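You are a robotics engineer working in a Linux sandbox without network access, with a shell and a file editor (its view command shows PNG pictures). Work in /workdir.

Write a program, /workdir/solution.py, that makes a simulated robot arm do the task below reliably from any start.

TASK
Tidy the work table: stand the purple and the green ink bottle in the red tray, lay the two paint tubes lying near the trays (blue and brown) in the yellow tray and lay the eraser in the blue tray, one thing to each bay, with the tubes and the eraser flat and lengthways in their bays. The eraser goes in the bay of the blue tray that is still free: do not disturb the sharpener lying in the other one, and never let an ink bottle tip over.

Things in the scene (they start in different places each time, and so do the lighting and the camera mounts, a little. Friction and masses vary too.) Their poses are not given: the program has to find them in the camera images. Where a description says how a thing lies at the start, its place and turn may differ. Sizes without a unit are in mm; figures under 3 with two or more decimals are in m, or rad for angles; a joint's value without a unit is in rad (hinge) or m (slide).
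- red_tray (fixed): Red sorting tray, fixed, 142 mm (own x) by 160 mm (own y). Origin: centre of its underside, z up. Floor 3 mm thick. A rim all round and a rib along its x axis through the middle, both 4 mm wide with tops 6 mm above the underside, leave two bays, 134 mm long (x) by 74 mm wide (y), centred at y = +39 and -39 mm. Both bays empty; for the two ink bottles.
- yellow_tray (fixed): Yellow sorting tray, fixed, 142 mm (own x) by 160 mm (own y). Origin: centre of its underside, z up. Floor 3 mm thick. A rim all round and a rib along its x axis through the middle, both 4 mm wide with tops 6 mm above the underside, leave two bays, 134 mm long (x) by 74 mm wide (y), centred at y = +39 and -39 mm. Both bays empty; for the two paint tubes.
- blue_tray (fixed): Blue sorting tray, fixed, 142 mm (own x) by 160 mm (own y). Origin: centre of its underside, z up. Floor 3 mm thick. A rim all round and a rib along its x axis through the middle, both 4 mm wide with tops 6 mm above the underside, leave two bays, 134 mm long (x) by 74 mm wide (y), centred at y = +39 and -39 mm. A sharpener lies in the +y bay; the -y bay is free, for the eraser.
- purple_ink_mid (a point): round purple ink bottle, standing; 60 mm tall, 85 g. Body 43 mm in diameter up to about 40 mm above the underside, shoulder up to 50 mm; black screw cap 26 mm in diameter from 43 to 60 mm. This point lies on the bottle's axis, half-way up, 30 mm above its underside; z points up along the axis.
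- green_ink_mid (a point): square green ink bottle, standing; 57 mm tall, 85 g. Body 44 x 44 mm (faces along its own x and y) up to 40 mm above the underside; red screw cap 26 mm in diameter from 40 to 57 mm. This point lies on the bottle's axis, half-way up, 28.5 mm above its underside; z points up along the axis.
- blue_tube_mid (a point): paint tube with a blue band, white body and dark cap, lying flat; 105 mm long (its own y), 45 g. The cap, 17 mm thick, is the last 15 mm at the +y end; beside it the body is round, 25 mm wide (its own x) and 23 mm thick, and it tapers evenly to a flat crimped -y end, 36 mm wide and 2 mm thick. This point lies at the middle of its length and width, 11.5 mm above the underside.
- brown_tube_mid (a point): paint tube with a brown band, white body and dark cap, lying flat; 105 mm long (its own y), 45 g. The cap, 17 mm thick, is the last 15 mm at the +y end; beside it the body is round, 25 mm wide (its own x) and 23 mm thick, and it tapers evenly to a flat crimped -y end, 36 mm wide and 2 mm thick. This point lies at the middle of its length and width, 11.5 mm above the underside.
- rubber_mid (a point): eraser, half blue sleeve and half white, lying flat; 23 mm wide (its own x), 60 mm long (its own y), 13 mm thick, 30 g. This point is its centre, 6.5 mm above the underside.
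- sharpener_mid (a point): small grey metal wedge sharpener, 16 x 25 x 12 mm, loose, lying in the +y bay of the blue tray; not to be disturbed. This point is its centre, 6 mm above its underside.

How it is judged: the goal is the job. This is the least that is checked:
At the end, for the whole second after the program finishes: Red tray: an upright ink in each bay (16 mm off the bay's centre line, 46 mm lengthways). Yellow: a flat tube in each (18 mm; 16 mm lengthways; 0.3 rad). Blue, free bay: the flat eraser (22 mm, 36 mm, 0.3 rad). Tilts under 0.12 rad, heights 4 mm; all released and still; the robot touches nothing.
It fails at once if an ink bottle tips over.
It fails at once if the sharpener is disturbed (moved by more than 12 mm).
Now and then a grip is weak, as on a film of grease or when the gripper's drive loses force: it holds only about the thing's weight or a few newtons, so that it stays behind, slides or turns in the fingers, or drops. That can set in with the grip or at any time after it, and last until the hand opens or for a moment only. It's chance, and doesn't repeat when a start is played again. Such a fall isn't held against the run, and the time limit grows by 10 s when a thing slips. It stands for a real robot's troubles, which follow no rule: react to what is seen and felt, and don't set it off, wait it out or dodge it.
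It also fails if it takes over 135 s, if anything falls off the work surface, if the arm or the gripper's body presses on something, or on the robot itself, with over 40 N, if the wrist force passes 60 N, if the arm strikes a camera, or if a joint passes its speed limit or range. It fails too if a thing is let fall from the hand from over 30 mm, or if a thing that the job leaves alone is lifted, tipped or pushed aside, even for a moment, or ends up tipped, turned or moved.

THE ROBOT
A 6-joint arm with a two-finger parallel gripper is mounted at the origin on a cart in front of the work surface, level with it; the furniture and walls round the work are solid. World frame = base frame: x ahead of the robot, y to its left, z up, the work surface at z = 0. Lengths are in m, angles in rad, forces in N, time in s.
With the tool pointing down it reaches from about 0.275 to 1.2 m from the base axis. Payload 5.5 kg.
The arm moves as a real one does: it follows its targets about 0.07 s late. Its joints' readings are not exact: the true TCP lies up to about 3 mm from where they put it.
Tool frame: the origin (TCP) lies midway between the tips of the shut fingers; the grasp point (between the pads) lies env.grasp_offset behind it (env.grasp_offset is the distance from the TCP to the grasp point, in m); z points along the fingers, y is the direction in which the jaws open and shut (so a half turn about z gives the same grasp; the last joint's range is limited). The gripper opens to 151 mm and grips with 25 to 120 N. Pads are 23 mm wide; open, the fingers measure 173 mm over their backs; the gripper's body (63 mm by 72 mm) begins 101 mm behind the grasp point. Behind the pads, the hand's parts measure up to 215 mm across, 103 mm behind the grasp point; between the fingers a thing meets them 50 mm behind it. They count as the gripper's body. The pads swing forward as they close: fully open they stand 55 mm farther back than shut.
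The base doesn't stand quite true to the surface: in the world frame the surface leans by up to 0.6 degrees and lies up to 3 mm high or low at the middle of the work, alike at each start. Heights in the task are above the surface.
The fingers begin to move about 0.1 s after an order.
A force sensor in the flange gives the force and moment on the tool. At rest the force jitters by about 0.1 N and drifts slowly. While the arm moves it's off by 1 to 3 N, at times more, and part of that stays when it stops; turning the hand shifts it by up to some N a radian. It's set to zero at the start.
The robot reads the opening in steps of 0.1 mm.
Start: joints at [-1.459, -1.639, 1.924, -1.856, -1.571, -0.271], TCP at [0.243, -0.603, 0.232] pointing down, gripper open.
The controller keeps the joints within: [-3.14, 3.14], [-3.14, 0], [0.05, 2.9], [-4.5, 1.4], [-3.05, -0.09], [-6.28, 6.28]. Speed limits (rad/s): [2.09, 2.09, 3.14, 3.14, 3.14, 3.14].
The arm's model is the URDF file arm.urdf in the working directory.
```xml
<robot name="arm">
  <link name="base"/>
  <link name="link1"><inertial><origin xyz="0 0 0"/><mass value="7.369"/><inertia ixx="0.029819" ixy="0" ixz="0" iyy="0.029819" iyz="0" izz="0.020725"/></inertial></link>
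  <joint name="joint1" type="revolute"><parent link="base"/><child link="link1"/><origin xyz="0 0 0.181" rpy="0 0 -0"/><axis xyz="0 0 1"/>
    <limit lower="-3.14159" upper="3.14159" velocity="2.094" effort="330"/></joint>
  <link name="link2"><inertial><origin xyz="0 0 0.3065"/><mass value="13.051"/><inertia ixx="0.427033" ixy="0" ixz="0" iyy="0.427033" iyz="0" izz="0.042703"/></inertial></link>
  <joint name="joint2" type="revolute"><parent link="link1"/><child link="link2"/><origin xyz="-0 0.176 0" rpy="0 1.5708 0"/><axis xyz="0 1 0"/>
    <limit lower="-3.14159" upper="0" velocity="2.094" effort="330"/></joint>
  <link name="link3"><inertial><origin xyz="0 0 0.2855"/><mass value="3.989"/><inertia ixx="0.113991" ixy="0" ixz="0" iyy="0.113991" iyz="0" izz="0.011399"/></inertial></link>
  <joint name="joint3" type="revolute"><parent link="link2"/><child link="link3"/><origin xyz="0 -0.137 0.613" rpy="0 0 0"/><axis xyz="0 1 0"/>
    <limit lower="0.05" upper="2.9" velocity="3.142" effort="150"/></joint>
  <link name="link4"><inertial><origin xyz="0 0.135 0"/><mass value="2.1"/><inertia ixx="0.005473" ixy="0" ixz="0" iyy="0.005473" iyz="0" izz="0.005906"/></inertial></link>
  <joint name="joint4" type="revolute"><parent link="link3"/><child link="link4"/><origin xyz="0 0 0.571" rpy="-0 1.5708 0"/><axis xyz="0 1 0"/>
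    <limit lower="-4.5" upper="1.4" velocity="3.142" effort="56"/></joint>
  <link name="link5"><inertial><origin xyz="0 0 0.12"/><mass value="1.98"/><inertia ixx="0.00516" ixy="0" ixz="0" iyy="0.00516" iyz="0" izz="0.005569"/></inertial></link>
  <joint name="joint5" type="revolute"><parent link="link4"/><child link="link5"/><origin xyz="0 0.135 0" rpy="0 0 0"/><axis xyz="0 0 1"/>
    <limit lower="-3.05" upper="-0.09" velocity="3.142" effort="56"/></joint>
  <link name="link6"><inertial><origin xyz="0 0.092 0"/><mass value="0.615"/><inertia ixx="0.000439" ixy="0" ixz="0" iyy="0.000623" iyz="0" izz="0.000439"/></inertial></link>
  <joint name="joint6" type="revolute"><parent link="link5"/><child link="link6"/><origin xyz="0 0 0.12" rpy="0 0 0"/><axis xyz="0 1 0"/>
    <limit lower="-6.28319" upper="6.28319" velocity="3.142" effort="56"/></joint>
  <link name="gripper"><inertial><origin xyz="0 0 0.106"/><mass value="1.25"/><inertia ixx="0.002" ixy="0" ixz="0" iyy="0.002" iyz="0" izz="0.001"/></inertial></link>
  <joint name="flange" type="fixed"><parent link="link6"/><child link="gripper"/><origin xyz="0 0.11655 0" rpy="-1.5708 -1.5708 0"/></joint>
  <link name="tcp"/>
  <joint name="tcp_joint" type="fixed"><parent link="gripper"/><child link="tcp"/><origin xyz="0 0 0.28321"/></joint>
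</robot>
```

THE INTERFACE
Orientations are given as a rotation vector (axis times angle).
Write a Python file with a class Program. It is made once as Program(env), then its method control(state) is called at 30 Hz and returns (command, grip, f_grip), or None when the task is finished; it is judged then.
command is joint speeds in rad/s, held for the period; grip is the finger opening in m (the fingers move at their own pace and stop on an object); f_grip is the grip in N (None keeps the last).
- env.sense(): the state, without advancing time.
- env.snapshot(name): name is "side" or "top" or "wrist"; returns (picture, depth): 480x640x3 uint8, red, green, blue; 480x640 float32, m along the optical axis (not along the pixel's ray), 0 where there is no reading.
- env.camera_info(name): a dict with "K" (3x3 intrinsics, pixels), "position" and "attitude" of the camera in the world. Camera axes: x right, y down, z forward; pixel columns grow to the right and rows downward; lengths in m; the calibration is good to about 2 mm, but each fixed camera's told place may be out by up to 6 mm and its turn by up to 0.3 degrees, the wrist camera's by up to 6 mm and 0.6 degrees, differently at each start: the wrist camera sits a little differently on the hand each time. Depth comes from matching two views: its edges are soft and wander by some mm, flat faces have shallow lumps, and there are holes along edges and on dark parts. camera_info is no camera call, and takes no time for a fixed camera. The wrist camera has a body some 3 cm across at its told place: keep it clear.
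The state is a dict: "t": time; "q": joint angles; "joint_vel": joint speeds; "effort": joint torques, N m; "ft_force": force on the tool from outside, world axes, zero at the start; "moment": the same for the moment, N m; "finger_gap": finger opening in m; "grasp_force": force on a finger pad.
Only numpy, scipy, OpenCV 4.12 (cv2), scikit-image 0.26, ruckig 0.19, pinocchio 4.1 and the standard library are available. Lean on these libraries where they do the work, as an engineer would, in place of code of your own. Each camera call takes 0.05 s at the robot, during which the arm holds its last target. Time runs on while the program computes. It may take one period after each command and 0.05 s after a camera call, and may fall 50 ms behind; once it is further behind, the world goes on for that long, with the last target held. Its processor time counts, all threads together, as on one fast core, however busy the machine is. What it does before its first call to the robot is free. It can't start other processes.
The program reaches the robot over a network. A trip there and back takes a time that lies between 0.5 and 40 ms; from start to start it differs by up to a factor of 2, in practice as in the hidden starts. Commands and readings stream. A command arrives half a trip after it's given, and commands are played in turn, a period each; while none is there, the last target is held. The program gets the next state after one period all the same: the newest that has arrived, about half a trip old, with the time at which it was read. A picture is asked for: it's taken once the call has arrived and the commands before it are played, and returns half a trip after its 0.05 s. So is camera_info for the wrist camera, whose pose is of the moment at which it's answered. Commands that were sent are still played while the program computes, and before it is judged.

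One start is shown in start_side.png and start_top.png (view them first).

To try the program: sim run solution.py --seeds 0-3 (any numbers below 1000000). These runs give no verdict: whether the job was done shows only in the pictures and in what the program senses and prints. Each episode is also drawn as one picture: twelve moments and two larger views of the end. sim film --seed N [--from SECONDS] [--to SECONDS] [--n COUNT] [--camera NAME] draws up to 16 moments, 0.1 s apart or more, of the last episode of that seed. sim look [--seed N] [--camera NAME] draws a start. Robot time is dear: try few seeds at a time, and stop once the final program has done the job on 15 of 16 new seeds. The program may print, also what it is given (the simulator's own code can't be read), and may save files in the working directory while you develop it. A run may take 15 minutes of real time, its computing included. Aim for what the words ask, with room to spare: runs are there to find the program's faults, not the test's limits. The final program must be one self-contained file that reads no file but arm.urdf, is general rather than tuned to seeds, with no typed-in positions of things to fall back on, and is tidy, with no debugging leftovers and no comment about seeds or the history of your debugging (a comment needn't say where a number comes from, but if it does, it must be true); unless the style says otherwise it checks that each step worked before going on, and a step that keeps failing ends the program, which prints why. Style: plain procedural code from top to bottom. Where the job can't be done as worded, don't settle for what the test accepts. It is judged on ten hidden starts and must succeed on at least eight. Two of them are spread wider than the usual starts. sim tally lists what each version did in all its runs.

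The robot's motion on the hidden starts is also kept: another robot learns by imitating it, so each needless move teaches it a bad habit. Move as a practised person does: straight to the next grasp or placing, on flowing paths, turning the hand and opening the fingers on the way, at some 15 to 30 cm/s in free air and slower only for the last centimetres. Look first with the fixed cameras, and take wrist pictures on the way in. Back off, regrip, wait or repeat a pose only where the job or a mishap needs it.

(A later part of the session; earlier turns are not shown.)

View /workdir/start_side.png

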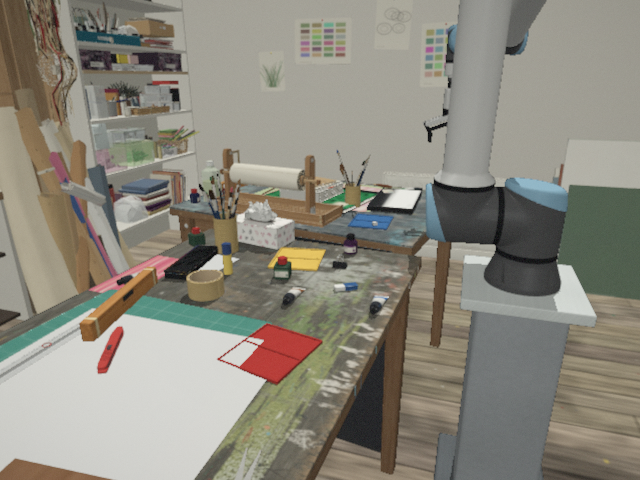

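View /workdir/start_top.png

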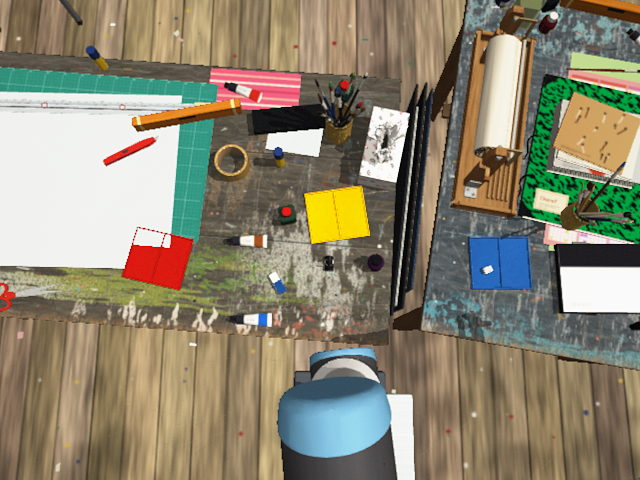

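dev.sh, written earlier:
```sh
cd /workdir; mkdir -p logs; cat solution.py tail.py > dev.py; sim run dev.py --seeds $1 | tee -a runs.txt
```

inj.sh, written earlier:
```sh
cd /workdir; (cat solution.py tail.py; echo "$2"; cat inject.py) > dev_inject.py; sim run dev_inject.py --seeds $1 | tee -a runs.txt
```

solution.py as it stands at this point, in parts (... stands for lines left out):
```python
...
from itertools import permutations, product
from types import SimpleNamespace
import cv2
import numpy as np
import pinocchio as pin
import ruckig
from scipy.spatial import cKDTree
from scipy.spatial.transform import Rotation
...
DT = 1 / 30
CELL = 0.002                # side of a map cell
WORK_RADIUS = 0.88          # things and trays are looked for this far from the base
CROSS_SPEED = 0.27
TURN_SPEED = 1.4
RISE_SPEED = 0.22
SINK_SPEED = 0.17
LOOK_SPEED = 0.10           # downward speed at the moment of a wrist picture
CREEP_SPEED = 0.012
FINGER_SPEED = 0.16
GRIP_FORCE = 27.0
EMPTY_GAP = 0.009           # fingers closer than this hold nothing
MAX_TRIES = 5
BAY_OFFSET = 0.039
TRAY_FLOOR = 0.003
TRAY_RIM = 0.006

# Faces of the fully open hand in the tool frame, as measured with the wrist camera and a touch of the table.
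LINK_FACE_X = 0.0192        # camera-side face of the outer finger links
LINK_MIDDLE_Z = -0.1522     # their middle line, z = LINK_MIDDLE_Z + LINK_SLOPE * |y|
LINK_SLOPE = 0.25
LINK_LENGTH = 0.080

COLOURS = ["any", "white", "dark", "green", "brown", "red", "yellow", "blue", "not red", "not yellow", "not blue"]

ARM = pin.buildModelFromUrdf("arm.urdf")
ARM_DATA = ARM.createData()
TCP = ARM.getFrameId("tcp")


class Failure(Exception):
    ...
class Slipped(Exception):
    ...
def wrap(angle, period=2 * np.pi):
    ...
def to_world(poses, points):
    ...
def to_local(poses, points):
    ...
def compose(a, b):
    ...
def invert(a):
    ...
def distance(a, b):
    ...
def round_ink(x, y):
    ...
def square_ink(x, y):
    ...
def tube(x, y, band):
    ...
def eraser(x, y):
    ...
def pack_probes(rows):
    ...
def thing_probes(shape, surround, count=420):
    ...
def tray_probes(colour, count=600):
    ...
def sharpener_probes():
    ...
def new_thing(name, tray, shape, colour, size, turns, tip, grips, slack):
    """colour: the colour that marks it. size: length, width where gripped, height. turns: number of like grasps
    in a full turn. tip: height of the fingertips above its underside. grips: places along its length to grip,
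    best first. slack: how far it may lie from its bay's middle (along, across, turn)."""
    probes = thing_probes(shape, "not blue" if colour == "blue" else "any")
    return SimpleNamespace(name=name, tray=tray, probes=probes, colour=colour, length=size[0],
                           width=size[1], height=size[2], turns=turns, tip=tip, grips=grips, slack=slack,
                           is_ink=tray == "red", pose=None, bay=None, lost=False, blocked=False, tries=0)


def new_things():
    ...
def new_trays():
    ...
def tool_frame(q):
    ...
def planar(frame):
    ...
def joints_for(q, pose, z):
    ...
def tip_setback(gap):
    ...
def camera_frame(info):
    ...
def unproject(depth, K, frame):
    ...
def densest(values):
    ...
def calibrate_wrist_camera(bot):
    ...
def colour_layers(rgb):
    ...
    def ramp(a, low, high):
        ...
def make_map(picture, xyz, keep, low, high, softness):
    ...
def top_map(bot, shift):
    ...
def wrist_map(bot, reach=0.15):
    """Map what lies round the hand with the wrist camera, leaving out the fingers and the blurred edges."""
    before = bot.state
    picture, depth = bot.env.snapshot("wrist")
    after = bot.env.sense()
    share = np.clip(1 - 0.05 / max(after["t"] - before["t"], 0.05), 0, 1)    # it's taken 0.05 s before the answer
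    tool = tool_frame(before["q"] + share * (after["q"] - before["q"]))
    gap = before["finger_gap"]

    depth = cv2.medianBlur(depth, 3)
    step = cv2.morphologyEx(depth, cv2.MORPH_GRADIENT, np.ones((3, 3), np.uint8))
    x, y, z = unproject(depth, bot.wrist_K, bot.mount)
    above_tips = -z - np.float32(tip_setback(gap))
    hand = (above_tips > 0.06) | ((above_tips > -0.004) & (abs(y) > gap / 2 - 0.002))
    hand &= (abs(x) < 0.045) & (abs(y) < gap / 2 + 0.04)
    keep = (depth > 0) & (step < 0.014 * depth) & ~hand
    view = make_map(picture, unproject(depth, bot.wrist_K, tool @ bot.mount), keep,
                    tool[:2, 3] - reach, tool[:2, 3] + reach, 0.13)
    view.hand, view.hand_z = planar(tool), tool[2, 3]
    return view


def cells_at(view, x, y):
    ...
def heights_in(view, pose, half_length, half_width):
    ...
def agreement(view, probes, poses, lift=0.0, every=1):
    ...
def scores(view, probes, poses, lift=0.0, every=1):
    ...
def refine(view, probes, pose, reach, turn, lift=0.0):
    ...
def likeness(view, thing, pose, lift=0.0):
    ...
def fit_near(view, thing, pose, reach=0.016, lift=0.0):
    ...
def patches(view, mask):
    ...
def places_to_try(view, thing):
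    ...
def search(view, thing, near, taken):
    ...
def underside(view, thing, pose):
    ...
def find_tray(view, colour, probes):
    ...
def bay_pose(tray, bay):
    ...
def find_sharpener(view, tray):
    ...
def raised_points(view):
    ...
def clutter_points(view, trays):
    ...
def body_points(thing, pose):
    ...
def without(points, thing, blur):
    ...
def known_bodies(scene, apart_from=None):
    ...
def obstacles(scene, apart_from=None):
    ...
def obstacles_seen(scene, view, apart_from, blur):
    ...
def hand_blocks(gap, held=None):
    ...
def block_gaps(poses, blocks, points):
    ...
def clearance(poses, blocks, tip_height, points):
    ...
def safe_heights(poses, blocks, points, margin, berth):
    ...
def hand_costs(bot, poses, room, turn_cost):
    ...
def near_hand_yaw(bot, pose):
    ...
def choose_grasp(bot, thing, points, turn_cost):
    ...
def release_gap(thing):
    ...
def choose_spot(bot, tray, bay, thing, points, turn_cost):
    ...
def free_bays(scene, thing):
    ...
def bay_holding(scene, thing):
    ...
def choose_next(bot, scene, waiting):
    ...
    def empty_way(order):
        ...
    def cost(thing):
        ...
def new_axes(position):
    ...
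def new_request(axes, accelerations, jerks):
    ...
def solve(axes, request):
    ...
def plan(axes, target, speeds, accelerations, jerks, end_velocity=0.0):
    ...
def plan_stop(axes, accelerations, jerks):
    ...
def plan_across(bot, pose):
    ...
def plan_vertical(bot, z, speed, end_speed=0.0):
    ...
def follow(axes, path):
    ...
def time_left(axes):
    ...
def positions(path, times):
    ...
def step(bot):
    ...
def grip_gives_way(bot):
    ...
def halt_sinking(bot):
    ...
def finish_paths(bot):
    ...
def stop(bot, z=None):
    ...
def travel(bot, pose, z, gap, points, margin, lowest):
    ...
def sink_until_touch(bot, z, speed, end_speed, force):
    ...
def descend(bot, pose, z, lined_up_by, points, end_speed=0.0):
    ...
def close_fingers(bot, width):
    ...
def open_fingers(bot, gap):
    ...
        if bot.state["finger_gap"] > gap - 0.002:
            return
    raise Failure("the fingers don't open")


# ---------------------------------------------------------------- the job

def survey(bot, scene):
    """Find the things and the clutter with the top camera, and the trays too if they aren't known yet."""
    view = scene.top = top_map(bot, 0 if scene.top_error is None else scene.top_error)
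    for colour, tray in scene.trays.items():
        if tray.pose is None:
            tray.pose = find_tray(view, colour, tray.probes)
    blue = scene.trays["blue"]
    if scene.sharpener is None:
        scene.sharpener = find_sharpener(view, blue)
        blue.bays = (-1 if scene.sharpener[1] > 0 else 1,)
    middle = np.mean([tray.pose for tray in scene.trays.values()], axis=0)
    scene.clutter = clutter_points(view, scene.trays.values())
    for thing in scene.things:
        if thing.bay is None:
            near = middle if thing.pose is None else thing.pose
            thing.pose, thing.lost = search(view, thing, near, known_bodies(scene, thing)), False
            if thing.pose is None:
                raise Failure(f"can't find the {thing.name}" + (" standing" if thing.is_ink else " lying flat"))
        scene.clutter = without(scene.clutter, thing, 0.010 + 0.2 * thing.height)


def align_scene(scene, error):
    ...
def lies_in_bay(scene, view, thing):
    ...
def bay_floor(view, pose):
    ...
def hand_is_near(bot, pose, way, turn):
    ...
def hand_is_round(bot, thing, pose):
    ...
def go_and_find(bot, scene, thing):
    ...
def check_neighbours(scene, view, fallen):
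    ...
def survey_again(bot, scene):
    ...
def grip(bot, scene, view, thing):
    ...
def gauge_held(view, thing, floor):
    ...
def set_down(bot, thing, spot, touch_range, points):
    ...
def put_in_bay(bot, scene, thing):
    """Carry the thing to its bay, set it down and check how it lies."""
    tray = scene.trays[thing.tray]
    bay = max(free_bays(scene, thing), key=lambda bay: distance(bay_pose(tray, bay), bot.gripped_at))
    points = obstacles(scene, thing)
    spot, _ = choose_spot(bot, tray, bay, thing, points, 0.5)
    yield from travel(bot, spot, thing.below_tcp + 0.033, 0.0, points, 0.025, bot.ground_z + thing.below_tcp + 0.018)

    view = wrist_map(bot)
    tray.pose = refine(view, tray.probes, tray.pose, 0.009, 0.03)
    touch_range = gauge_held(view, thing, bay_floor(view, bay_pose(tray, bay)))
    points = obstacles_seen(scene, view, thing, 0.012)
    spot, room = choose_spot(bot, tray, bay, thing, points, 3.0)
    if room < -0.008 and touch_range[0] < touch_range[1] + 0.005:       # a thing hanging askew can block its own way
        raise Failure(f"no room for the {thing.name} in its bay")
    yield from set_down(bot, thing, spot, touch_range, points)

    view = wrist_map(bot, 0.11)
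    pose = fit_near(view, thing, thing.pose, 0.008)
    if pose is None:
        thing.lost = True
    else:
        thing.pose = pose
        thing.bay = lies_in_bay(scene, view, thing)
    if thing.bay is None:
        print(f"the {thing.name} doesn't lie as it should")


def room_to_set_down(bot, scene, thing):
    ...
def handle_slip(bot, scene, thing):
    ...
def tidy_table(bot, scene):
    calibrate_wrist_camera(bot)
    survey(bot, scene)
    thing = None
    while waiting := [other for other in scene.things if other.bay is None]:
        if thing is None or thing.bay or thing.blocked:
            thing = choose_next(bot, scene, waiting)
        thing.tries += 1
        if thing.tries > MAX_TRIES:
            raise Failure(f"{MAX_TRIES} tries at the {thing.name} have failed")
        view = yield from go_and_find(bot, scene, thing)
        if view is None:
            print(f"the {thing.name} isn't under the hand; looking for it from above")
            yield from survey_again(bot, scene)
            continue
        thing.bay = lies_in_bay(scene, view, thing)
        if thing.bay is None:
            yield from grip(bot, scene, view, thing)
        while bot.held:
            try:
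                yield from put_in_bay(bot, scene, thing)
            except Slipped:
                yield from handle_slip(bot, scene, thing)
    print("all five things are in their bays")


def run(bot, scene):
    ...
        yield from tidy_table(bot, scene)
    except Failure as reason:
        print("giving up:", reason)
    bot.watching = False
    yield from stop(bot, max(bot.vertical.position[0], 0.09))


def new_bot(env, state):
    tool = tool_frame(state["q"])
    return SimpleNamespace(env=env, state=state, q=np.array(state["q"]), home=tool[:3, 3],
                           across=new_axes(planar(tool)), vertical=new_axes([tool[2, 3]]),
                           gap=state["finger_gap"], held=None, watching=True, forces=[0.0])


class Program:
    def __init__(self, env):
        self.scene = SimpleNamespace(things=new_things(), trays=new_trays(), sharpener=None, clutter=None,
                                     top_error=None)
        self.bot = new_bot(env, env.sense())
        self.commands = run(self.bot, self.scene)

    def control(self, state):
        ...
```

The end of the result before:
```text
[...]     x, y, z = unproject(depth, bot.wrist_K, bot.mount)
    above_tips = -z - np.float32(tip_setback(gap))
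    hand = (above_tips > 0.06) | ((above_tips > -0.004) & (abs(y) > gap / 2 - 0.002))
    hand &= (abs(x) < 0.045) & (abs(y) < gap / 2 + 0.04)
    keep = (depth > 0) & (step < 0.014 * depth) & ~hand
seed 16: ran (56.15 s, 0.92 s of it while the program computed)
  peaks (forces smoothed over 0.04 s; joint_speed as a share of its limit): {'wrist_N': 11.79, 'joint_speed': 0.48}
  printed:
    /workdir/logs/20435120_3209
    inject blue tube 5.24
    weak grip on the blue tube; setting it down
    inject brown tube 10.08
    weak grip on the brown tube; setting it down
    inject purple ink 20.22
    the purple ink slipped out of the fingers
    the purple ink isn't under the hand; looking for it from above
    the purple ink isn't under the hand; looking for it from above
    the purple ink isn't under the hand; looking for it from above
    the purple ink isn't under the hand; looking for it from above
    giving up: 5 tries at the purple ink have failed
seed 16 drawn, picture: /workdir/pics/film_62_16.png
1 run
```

```bash
cd /workdir; python - <<'E'
s=open('solution.py').read()
def rep(a,b):
    global s
    assert s.count(a)==1,a
    s=s.replace(a,b)
rep('''        if view is None:
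            print''','''        if view is None:
            if thing.missed:
                raise Failure(f"can't find the {thing.name} " + ("standing" if thing.is_ink else "lying flat"))
            thing.missed = True
            print''')
rep('''            continue
        thing.bay = lies''','''            continue
        thing.missed = False
        thing.bay = lies''')
rep('''pose=None, bay=None, lost=False, blocked=False, tries=0)''','''pose=None, bay=None, tries=0,
                           lost=False, missed=False, blocked=False)''')
rep('''how far it may lie from its bay's middle (along, across, turn)."""''','''how far it may lie from its bay's middle (along, across, turn).
    It's lost if its pose is in doubt, missed if it wasn't under the hand, blocked if the fingers had no room."""''')
rep('''                raise Failure(f"can't find the {thing.name}" + (" standing" if thing.is_ink else " lying flat"))''','''                raise not_found(thing)''')
rep('''raise Failure(f"can't find the {thing.name} " + ("standing" if thing.is_ink else "lying flat"))''','raise not_found(thing)')
rep('def survey(bot, scene):','''def not_found(thing):
    return Failure(f"can't find the {thing.name} " + ("standing" if thing.is_ink else "lying flat"))


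def survey(bot, scene):''')
rep('    step = cv2.morphologyEx','    jump = cv2.morphologyEx')
rep('(step < 0.014 * depth)','(jump < 0.014 * depth)')
rep('LINK_SLOPE = 0.25\nLINK_LENGTH = 0.080\n','LINK_SLOPE = 0.25\n\nLINK_LENGTH = 0.080         # radius on which the pads swing\n')
rep('''def new_bot(env, state):
''','''def new_bot(env, state):
    """The robot's side of things: the latest state, the targets given to it, and what it holds."""
''')
rep('''gap=state["finger_gap"], held=None, watching=True, forces=[0.0])''','''gap=state["finger_gap"], forces=[0.0], mount=None, wrist_K=None, held=None, held_gap=0.0,
                           firm=False, gripped_at=None, ground_z=0.0, watching=True)''')
rep('''sharpener=None, clutter=None,
                                     top_error=None)''','''sharpener=None, clutter=None,
                                     top=None, top_error=None)''')
rep('''pose=None, bay=None, tries=0,
''','''pose=None, bay=None, in_hand=None, below_tcp=0.0, tries=0,
''')
open('solution.py','w').write(s)
E
awk 'length>120' solution.py; sim film --seed 16 --from 20.2 --to 21.3 --n 8 --camera wrist; cp $(ls -t pics/part* | head -1) a.png; sim run solution.py --seeds 200-207 | tee final.txt
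```

View /workdir/a.png

```text
picture: /workdir/pics/part_6_16.png
seed 200: ran (33.93 s, 0.42 s of it while the program computed)
  peaks (forces smoothed over 0.04 s; joint_speed as a share of its limit): {'wrist_N': 16.31, 'joint_speed': 0.35}
  printed:
    weak grip on the eraser; setting it down
    all five things are in their bays
seed 201: ran (31.07 s, 0.34 s of it while the program computed)
  peaks (forces smoothed over 0.04 s; joint_speed as a share of its limit): {'wrist_N': 11.11, 'joint_speed': 0.56}
  printed:
    all five things are in their bays
seed 202: ran (33.42 s, 0.28 s of it while the program computed)
  peaks (forces smoothed over 0.04 s; joint_speed as a share of its limit): {'wrist_N': 14.26, 'joint_speed': 0.48}
  printed:
    all five things are in their bays
seed 203: ran (32.45 s, 0.38 s of it while the program computed)
  peaks (forces smoothed over 0.04 s; joint_speed as a share of its limit): {'wrist_N': 14.03, 'joint_speed': 0.53}
  printed:
    all five things are in their bays
seed 204: ran (34.08 s, 0.25 s of it while the program computed)
  peaks (forces smoothed over 0.04 s; joint_speed as a share of its limit): {'wrist_N': 16.0, 'joint_speed': 0.45}
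  printed:
    all five things are in their bays
seed 205: ran (37.42 s, 0.24 s of it while the program computed)
  peaks (forces smoothed over 0.04 s; joint_speed as a share of its limit): {'wrist_N': 11.96, 'joint_speed': 0.41}
  printed:
    weak grip on the purple ink; carrying on as it hangs
    weak grip on the green ink; setting it down
    all five things are in their bays
seed 206: ran (38.58 s, 0.33 s of it while the program computed)
  peaks (forces smoothed over 0.04 s; joint_speed as a share of its limit): {'wrist_N': 14.62, 'joint_speed': 0.61}
  printed:
    weak grip on the purple ink; setting it down
    weak grip on the purple ink; setting it down
    all five things are in their bays
seed 207: ran (34.09 s, 0.3 s of it while the program computed)
  peaks (forces smoothed over 0.04 s; joint_speed as a share of its limit): {'wrist_N': 13.55, 'joint_speed': 0.5}
  printed:
    weak grip on the eraser; setting it down
    all five things are in their bays
seed 200 drawn, picture: /workdir/pics/film_70_200.png
seed 201 drawn, picture: /workdir/pics/film_70_201.png
seed 202 drawn, picture: /workdir/pics/film_70_202.png
seed 203 drawn, picture: /workdir/pics/film_70_203.png
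seed 204 drawn, picture: /workdir/pics/film_70_204.png
seed 205 drawn, picture: /workdir/pics/film_70_205.png
seed 206 drawn, picture: /workdir/pics/film_70_206.png
seed 207 drawn, picture: /workdir/pics/film_70_207.png
8 run
```

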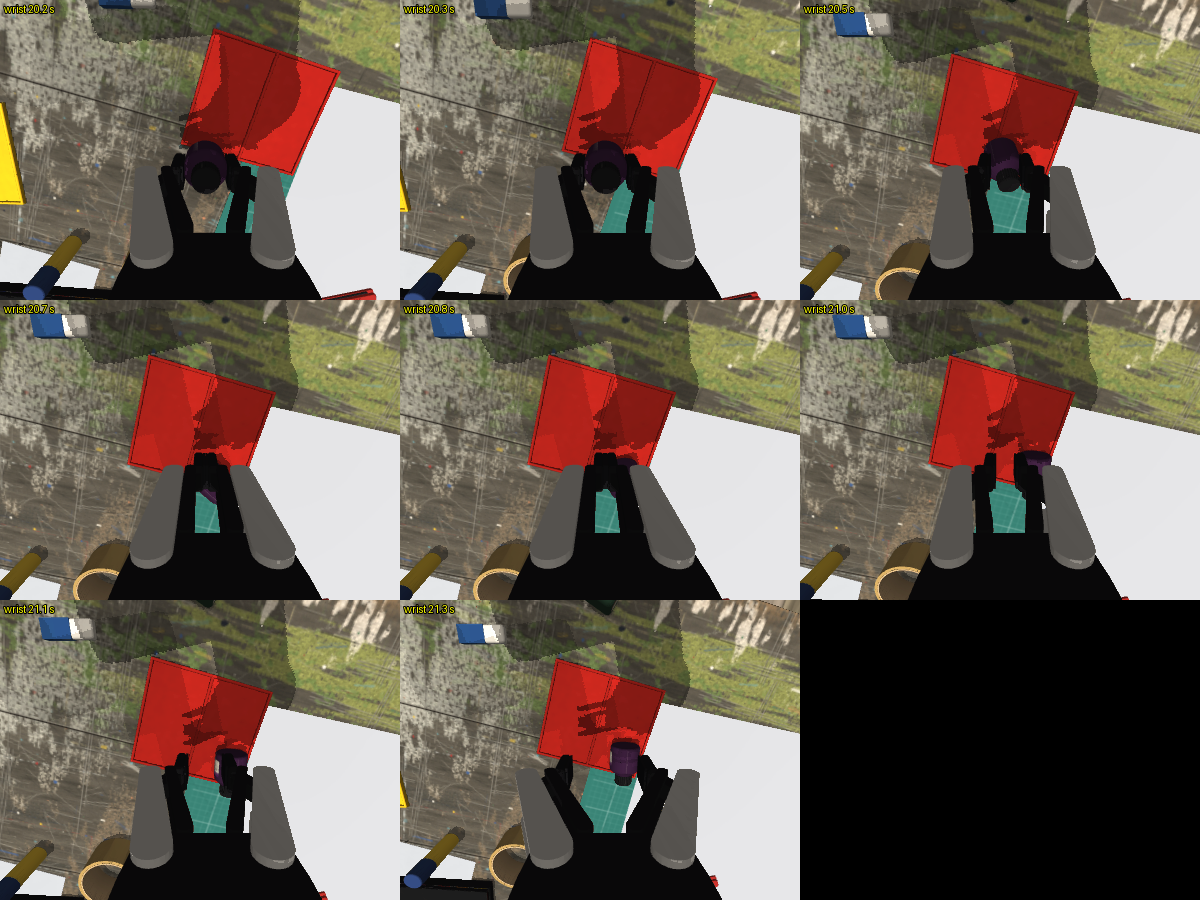

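```bash
cd /workdir; cat > ends2.py <<'E'
import sys,cv2,numpy as np
ims=[cv2.imread(f)[675:] for f in sys.argv[1:]]
ims=[np.hstack([i[60:330,150:450],cv2.resize(i[150:320,690:1150],(731,270))]) for i in ims]
cv2.imwrite('m2.png',np.vstack([np.hstack(ims[i:i+2]) for i in range(0,len(ims),2)]))
E
python ends2.py pics/film_70_20?.png
```

View /workdir/m2.png

View /workdir/pics/film_70_205.png

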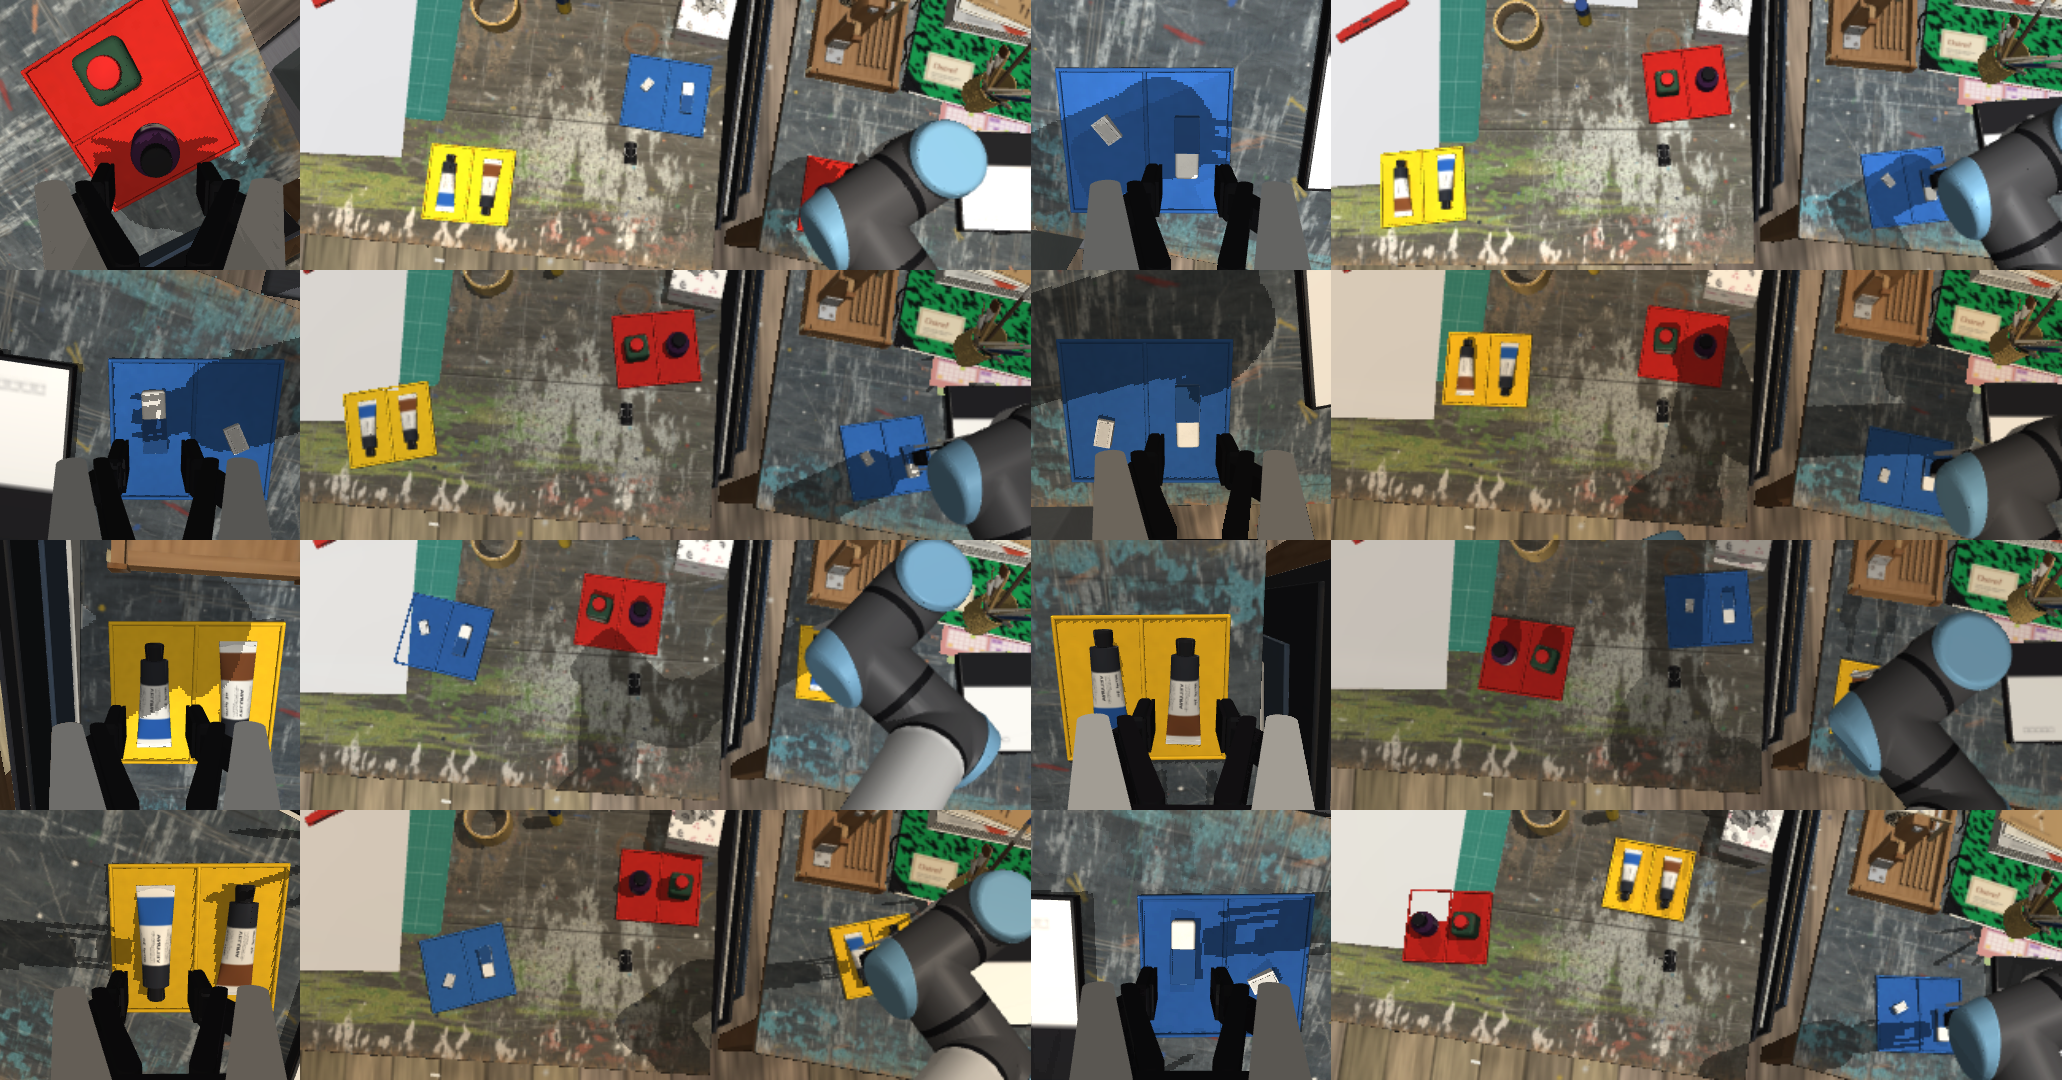

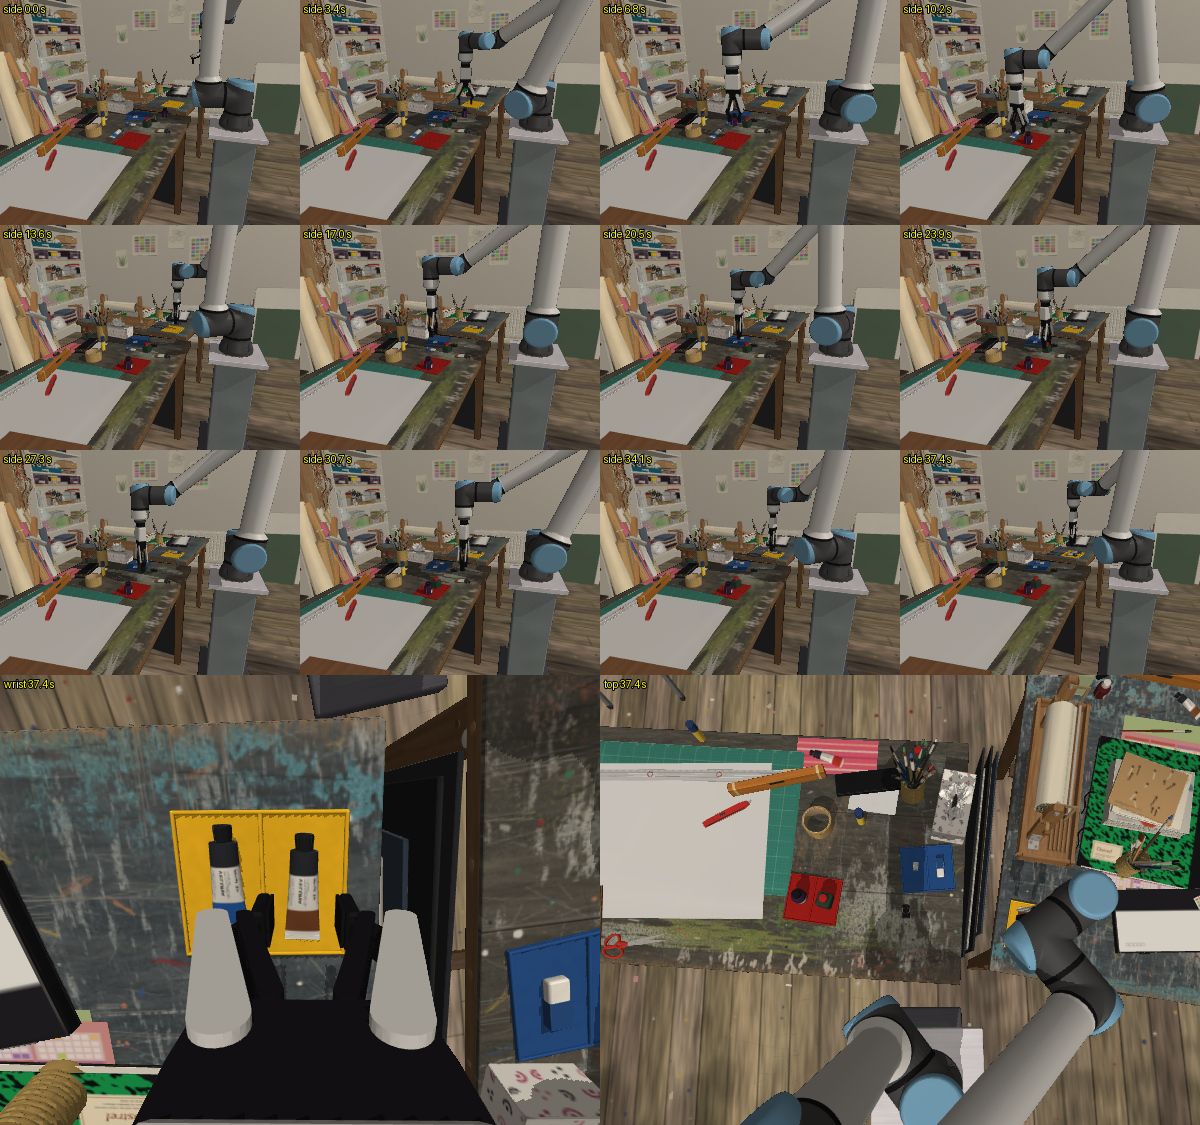

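```bash
cd /workdir; md5sum solution.py; sim run solution.py --seeds 208-215 | tee -a final.txt | grep -v drawn; python ends2.py $(ls pics/film_*_{208,209,210,211,212,213,214,215}.png)
```

View /workdir/m2.png

```text
265ff1b31333665f455ca163b6560ae3  solution.py
seed 208: ran (31.12 s, 0.28 s of it while the program computed)
  peaks (forces smoothed over 0.04 s; joint_speed as a share of its limit): {'wrist_N': 15.05, 'joint_speed': 0.5}
  printed:
    all five things are in their bays
seed 209: ran (35.71 s, 0.31 s of it while the program computed)
  peaks (forces smoothed over 0.04 s; joint_speed as a share of its limit): {'wrist_N': 16.04, 'joint_speed': 0.46}
  printed:
    weak grip on the green ink; setting it down
    all five things are in their bays
seed 210: ran (35.22 s, 0.29 s of it while the program computed)
  peaks (forces smoothed over 0.04 s; joint_speed as a share of its limit): {'wrist_N': 13.57, 'joint_speed': 0.52}
  printed:
    all five things are in their bays
seed 211: ran (32.27 s, 0.32 s of it while the program computed)
  peaks (forces smoothed over 0.04 s; joint_speed as a share of its limit): {'wrist_N': 16.19, 'joint_speed': 0.53}
  printed:
    all five things are in their bays
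seed 212: ran (31.9 s, 0.3 s of it while the program computed)
  peaks (forces smoothed over 0.04 s; joint_speed as a share of its limit): {'wrist_N': 14.88, 'joint_speed': 0.51}
  printed:
    all five things are in their bays
seed 213: ran (34.18 s, 0.27 s of it while the program computed)
  peaks (forces smoothed over 0.04 s; joint_speed as a share of its limit): {'wrist_N': 15.7, 'joint_speed': 0.36}
  printed:
    all five things are in their bays
seed 214: ran (32.54 s, 0.28 s of it while the program computed)
  peaks (forces smoothed over 0.04 s; joint_speed as a share of its limit): {'wrist_N': 12.0, 'joint_speed': 0.6}
  printed:
    all five things are in their bays
seed 215: ran (33.77 s, 0.33 s of it while the program computed)
  peaks (forces smoothed over 0.04 s; joint_speed as a share of its limit): {'wrist_N': 9.53, 'joint_speed': 0.47}
  printed:
    all five things are in their bays
8 run
```

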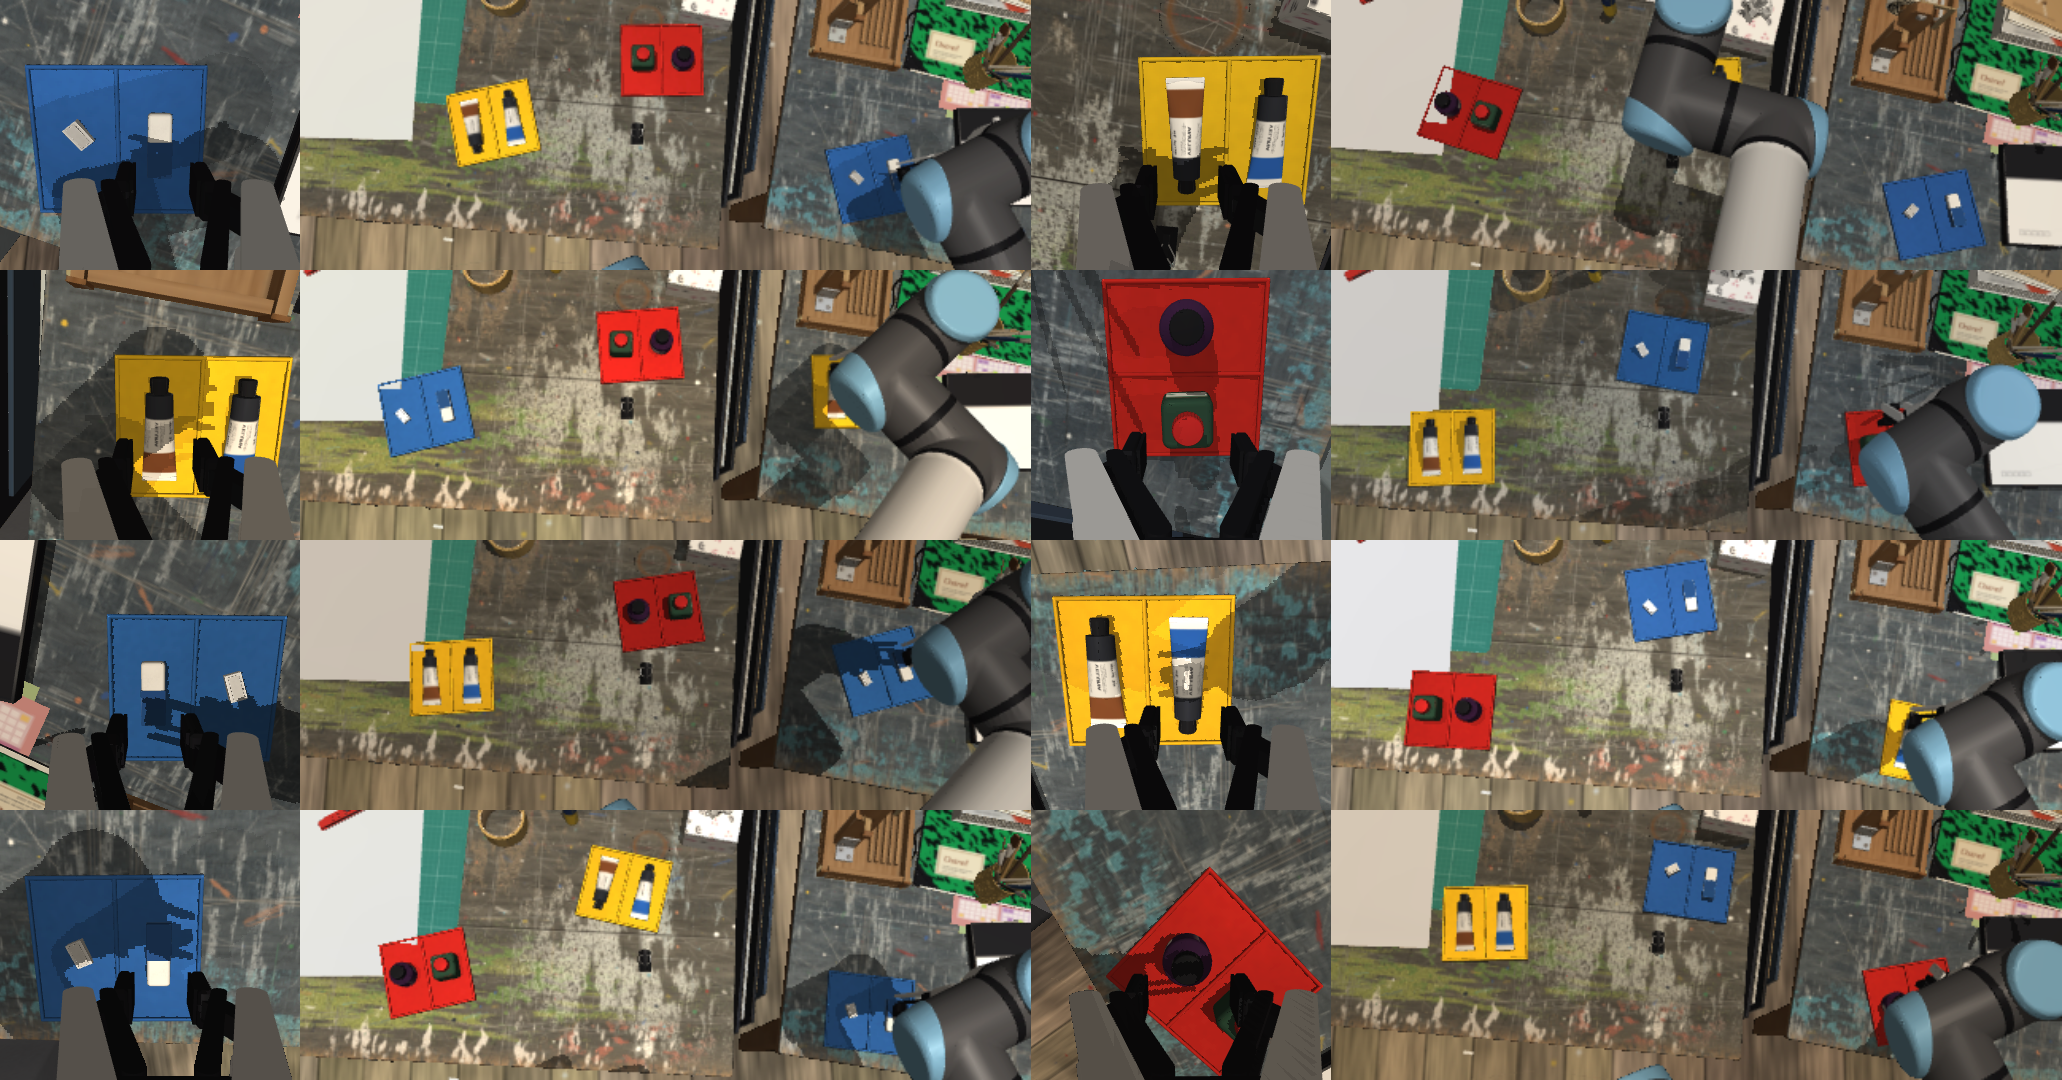

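```bash
cd /workdir; sim tally | cut -c1-200 | tail -30; md5sum solution.py; grep -n -i -E 'seed|debug|open\(|pickle' solution.py; grep -c 'weak grip' final.txt; rm -rf logs data old __pycache__ m*.png a.png a1.py a2.py t2.py t_top.py dev*.py dev.sh inj.sh inject.py tail.py probe.py survey.py lib0.py rd.py plot.py tr.py vw.py summ.py ends*.py caps.py replay.py stress.py fuzz.py runs.txt final.txt; ls
```

```text
versions 1-3: 13 runs
version 4, dev.py: 1 runs, on seeds 0; peak wrist force 20 N, highest fall 1 mm, largest shift of a thing to be left alone 0 mm
version 5, dev.py: 4 runs, on seeds 1-4; peak wrist force 15 N, highest fall 0 mm, largest shift of a thing to be left alone 0 mm
version 6, dev.py: 6 runs, on seeds 5-10; peak wrist force 16 N, highest fall 0 mm, largest shift of a thing to be left alone 0 mm
version 7, dev_inject.py: 1 runs, on seeds 11; peak wrist force 7 N, highest fall 36 mm, largest shift of a thing to be left alone 0 mm
version 8, dev_inject.py: 1 runs, on seeds 12; peak wrist force 15 N, highest fall 0 mm, largest shift of a thing to be left alone 0 mm
version 9, dev_inject.py: 2 runs, on seeds 11,13; peak wrist force 61 N, highest fall 60 mm, largest shift of a thing to be left alone 0 mm
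version 10, dev_inject.py: 3 runs, on seeds 13-15; peak wrist force 30 N, highest fall 75 mm, largest shift of a thing to be left alone 0 mm
version 11, dev_inject.py: 2 runs, on seeds 13,15; peak wrist force 17 N, highest fall 36 mm, largest shift of a thing to be left alone 0 mm
version 12, probe.py: 24 runs, on seeds 100-123; peak wrist force 0 N, highest fall 0 mm, largest shift of a thing to be left alone 0 mm
version 13, dev.py: 4 runs, on seeds 11,103,111,122; peak wrist force 14 N, highest fall 0 mm, largest shift of a thing to be left alone 0 mm
version 14, dev_inject.py: 1 runs, on seeds 16; peak wrist force 12 N, highest fall 36 mm, largest shift of a thing to be left alone 0 mm
version 15, solution.py as it stands: 16 runs, on seeds 200-215; peak wrist force 16 N, highest fall 0 mm, largest shift of a thing to be left alone 0 mm
265ff1b31333665f455ca163b6560ae3  solution.py
7
arm.urdf
pics
solution.py
start_side.png
start_top.png
```

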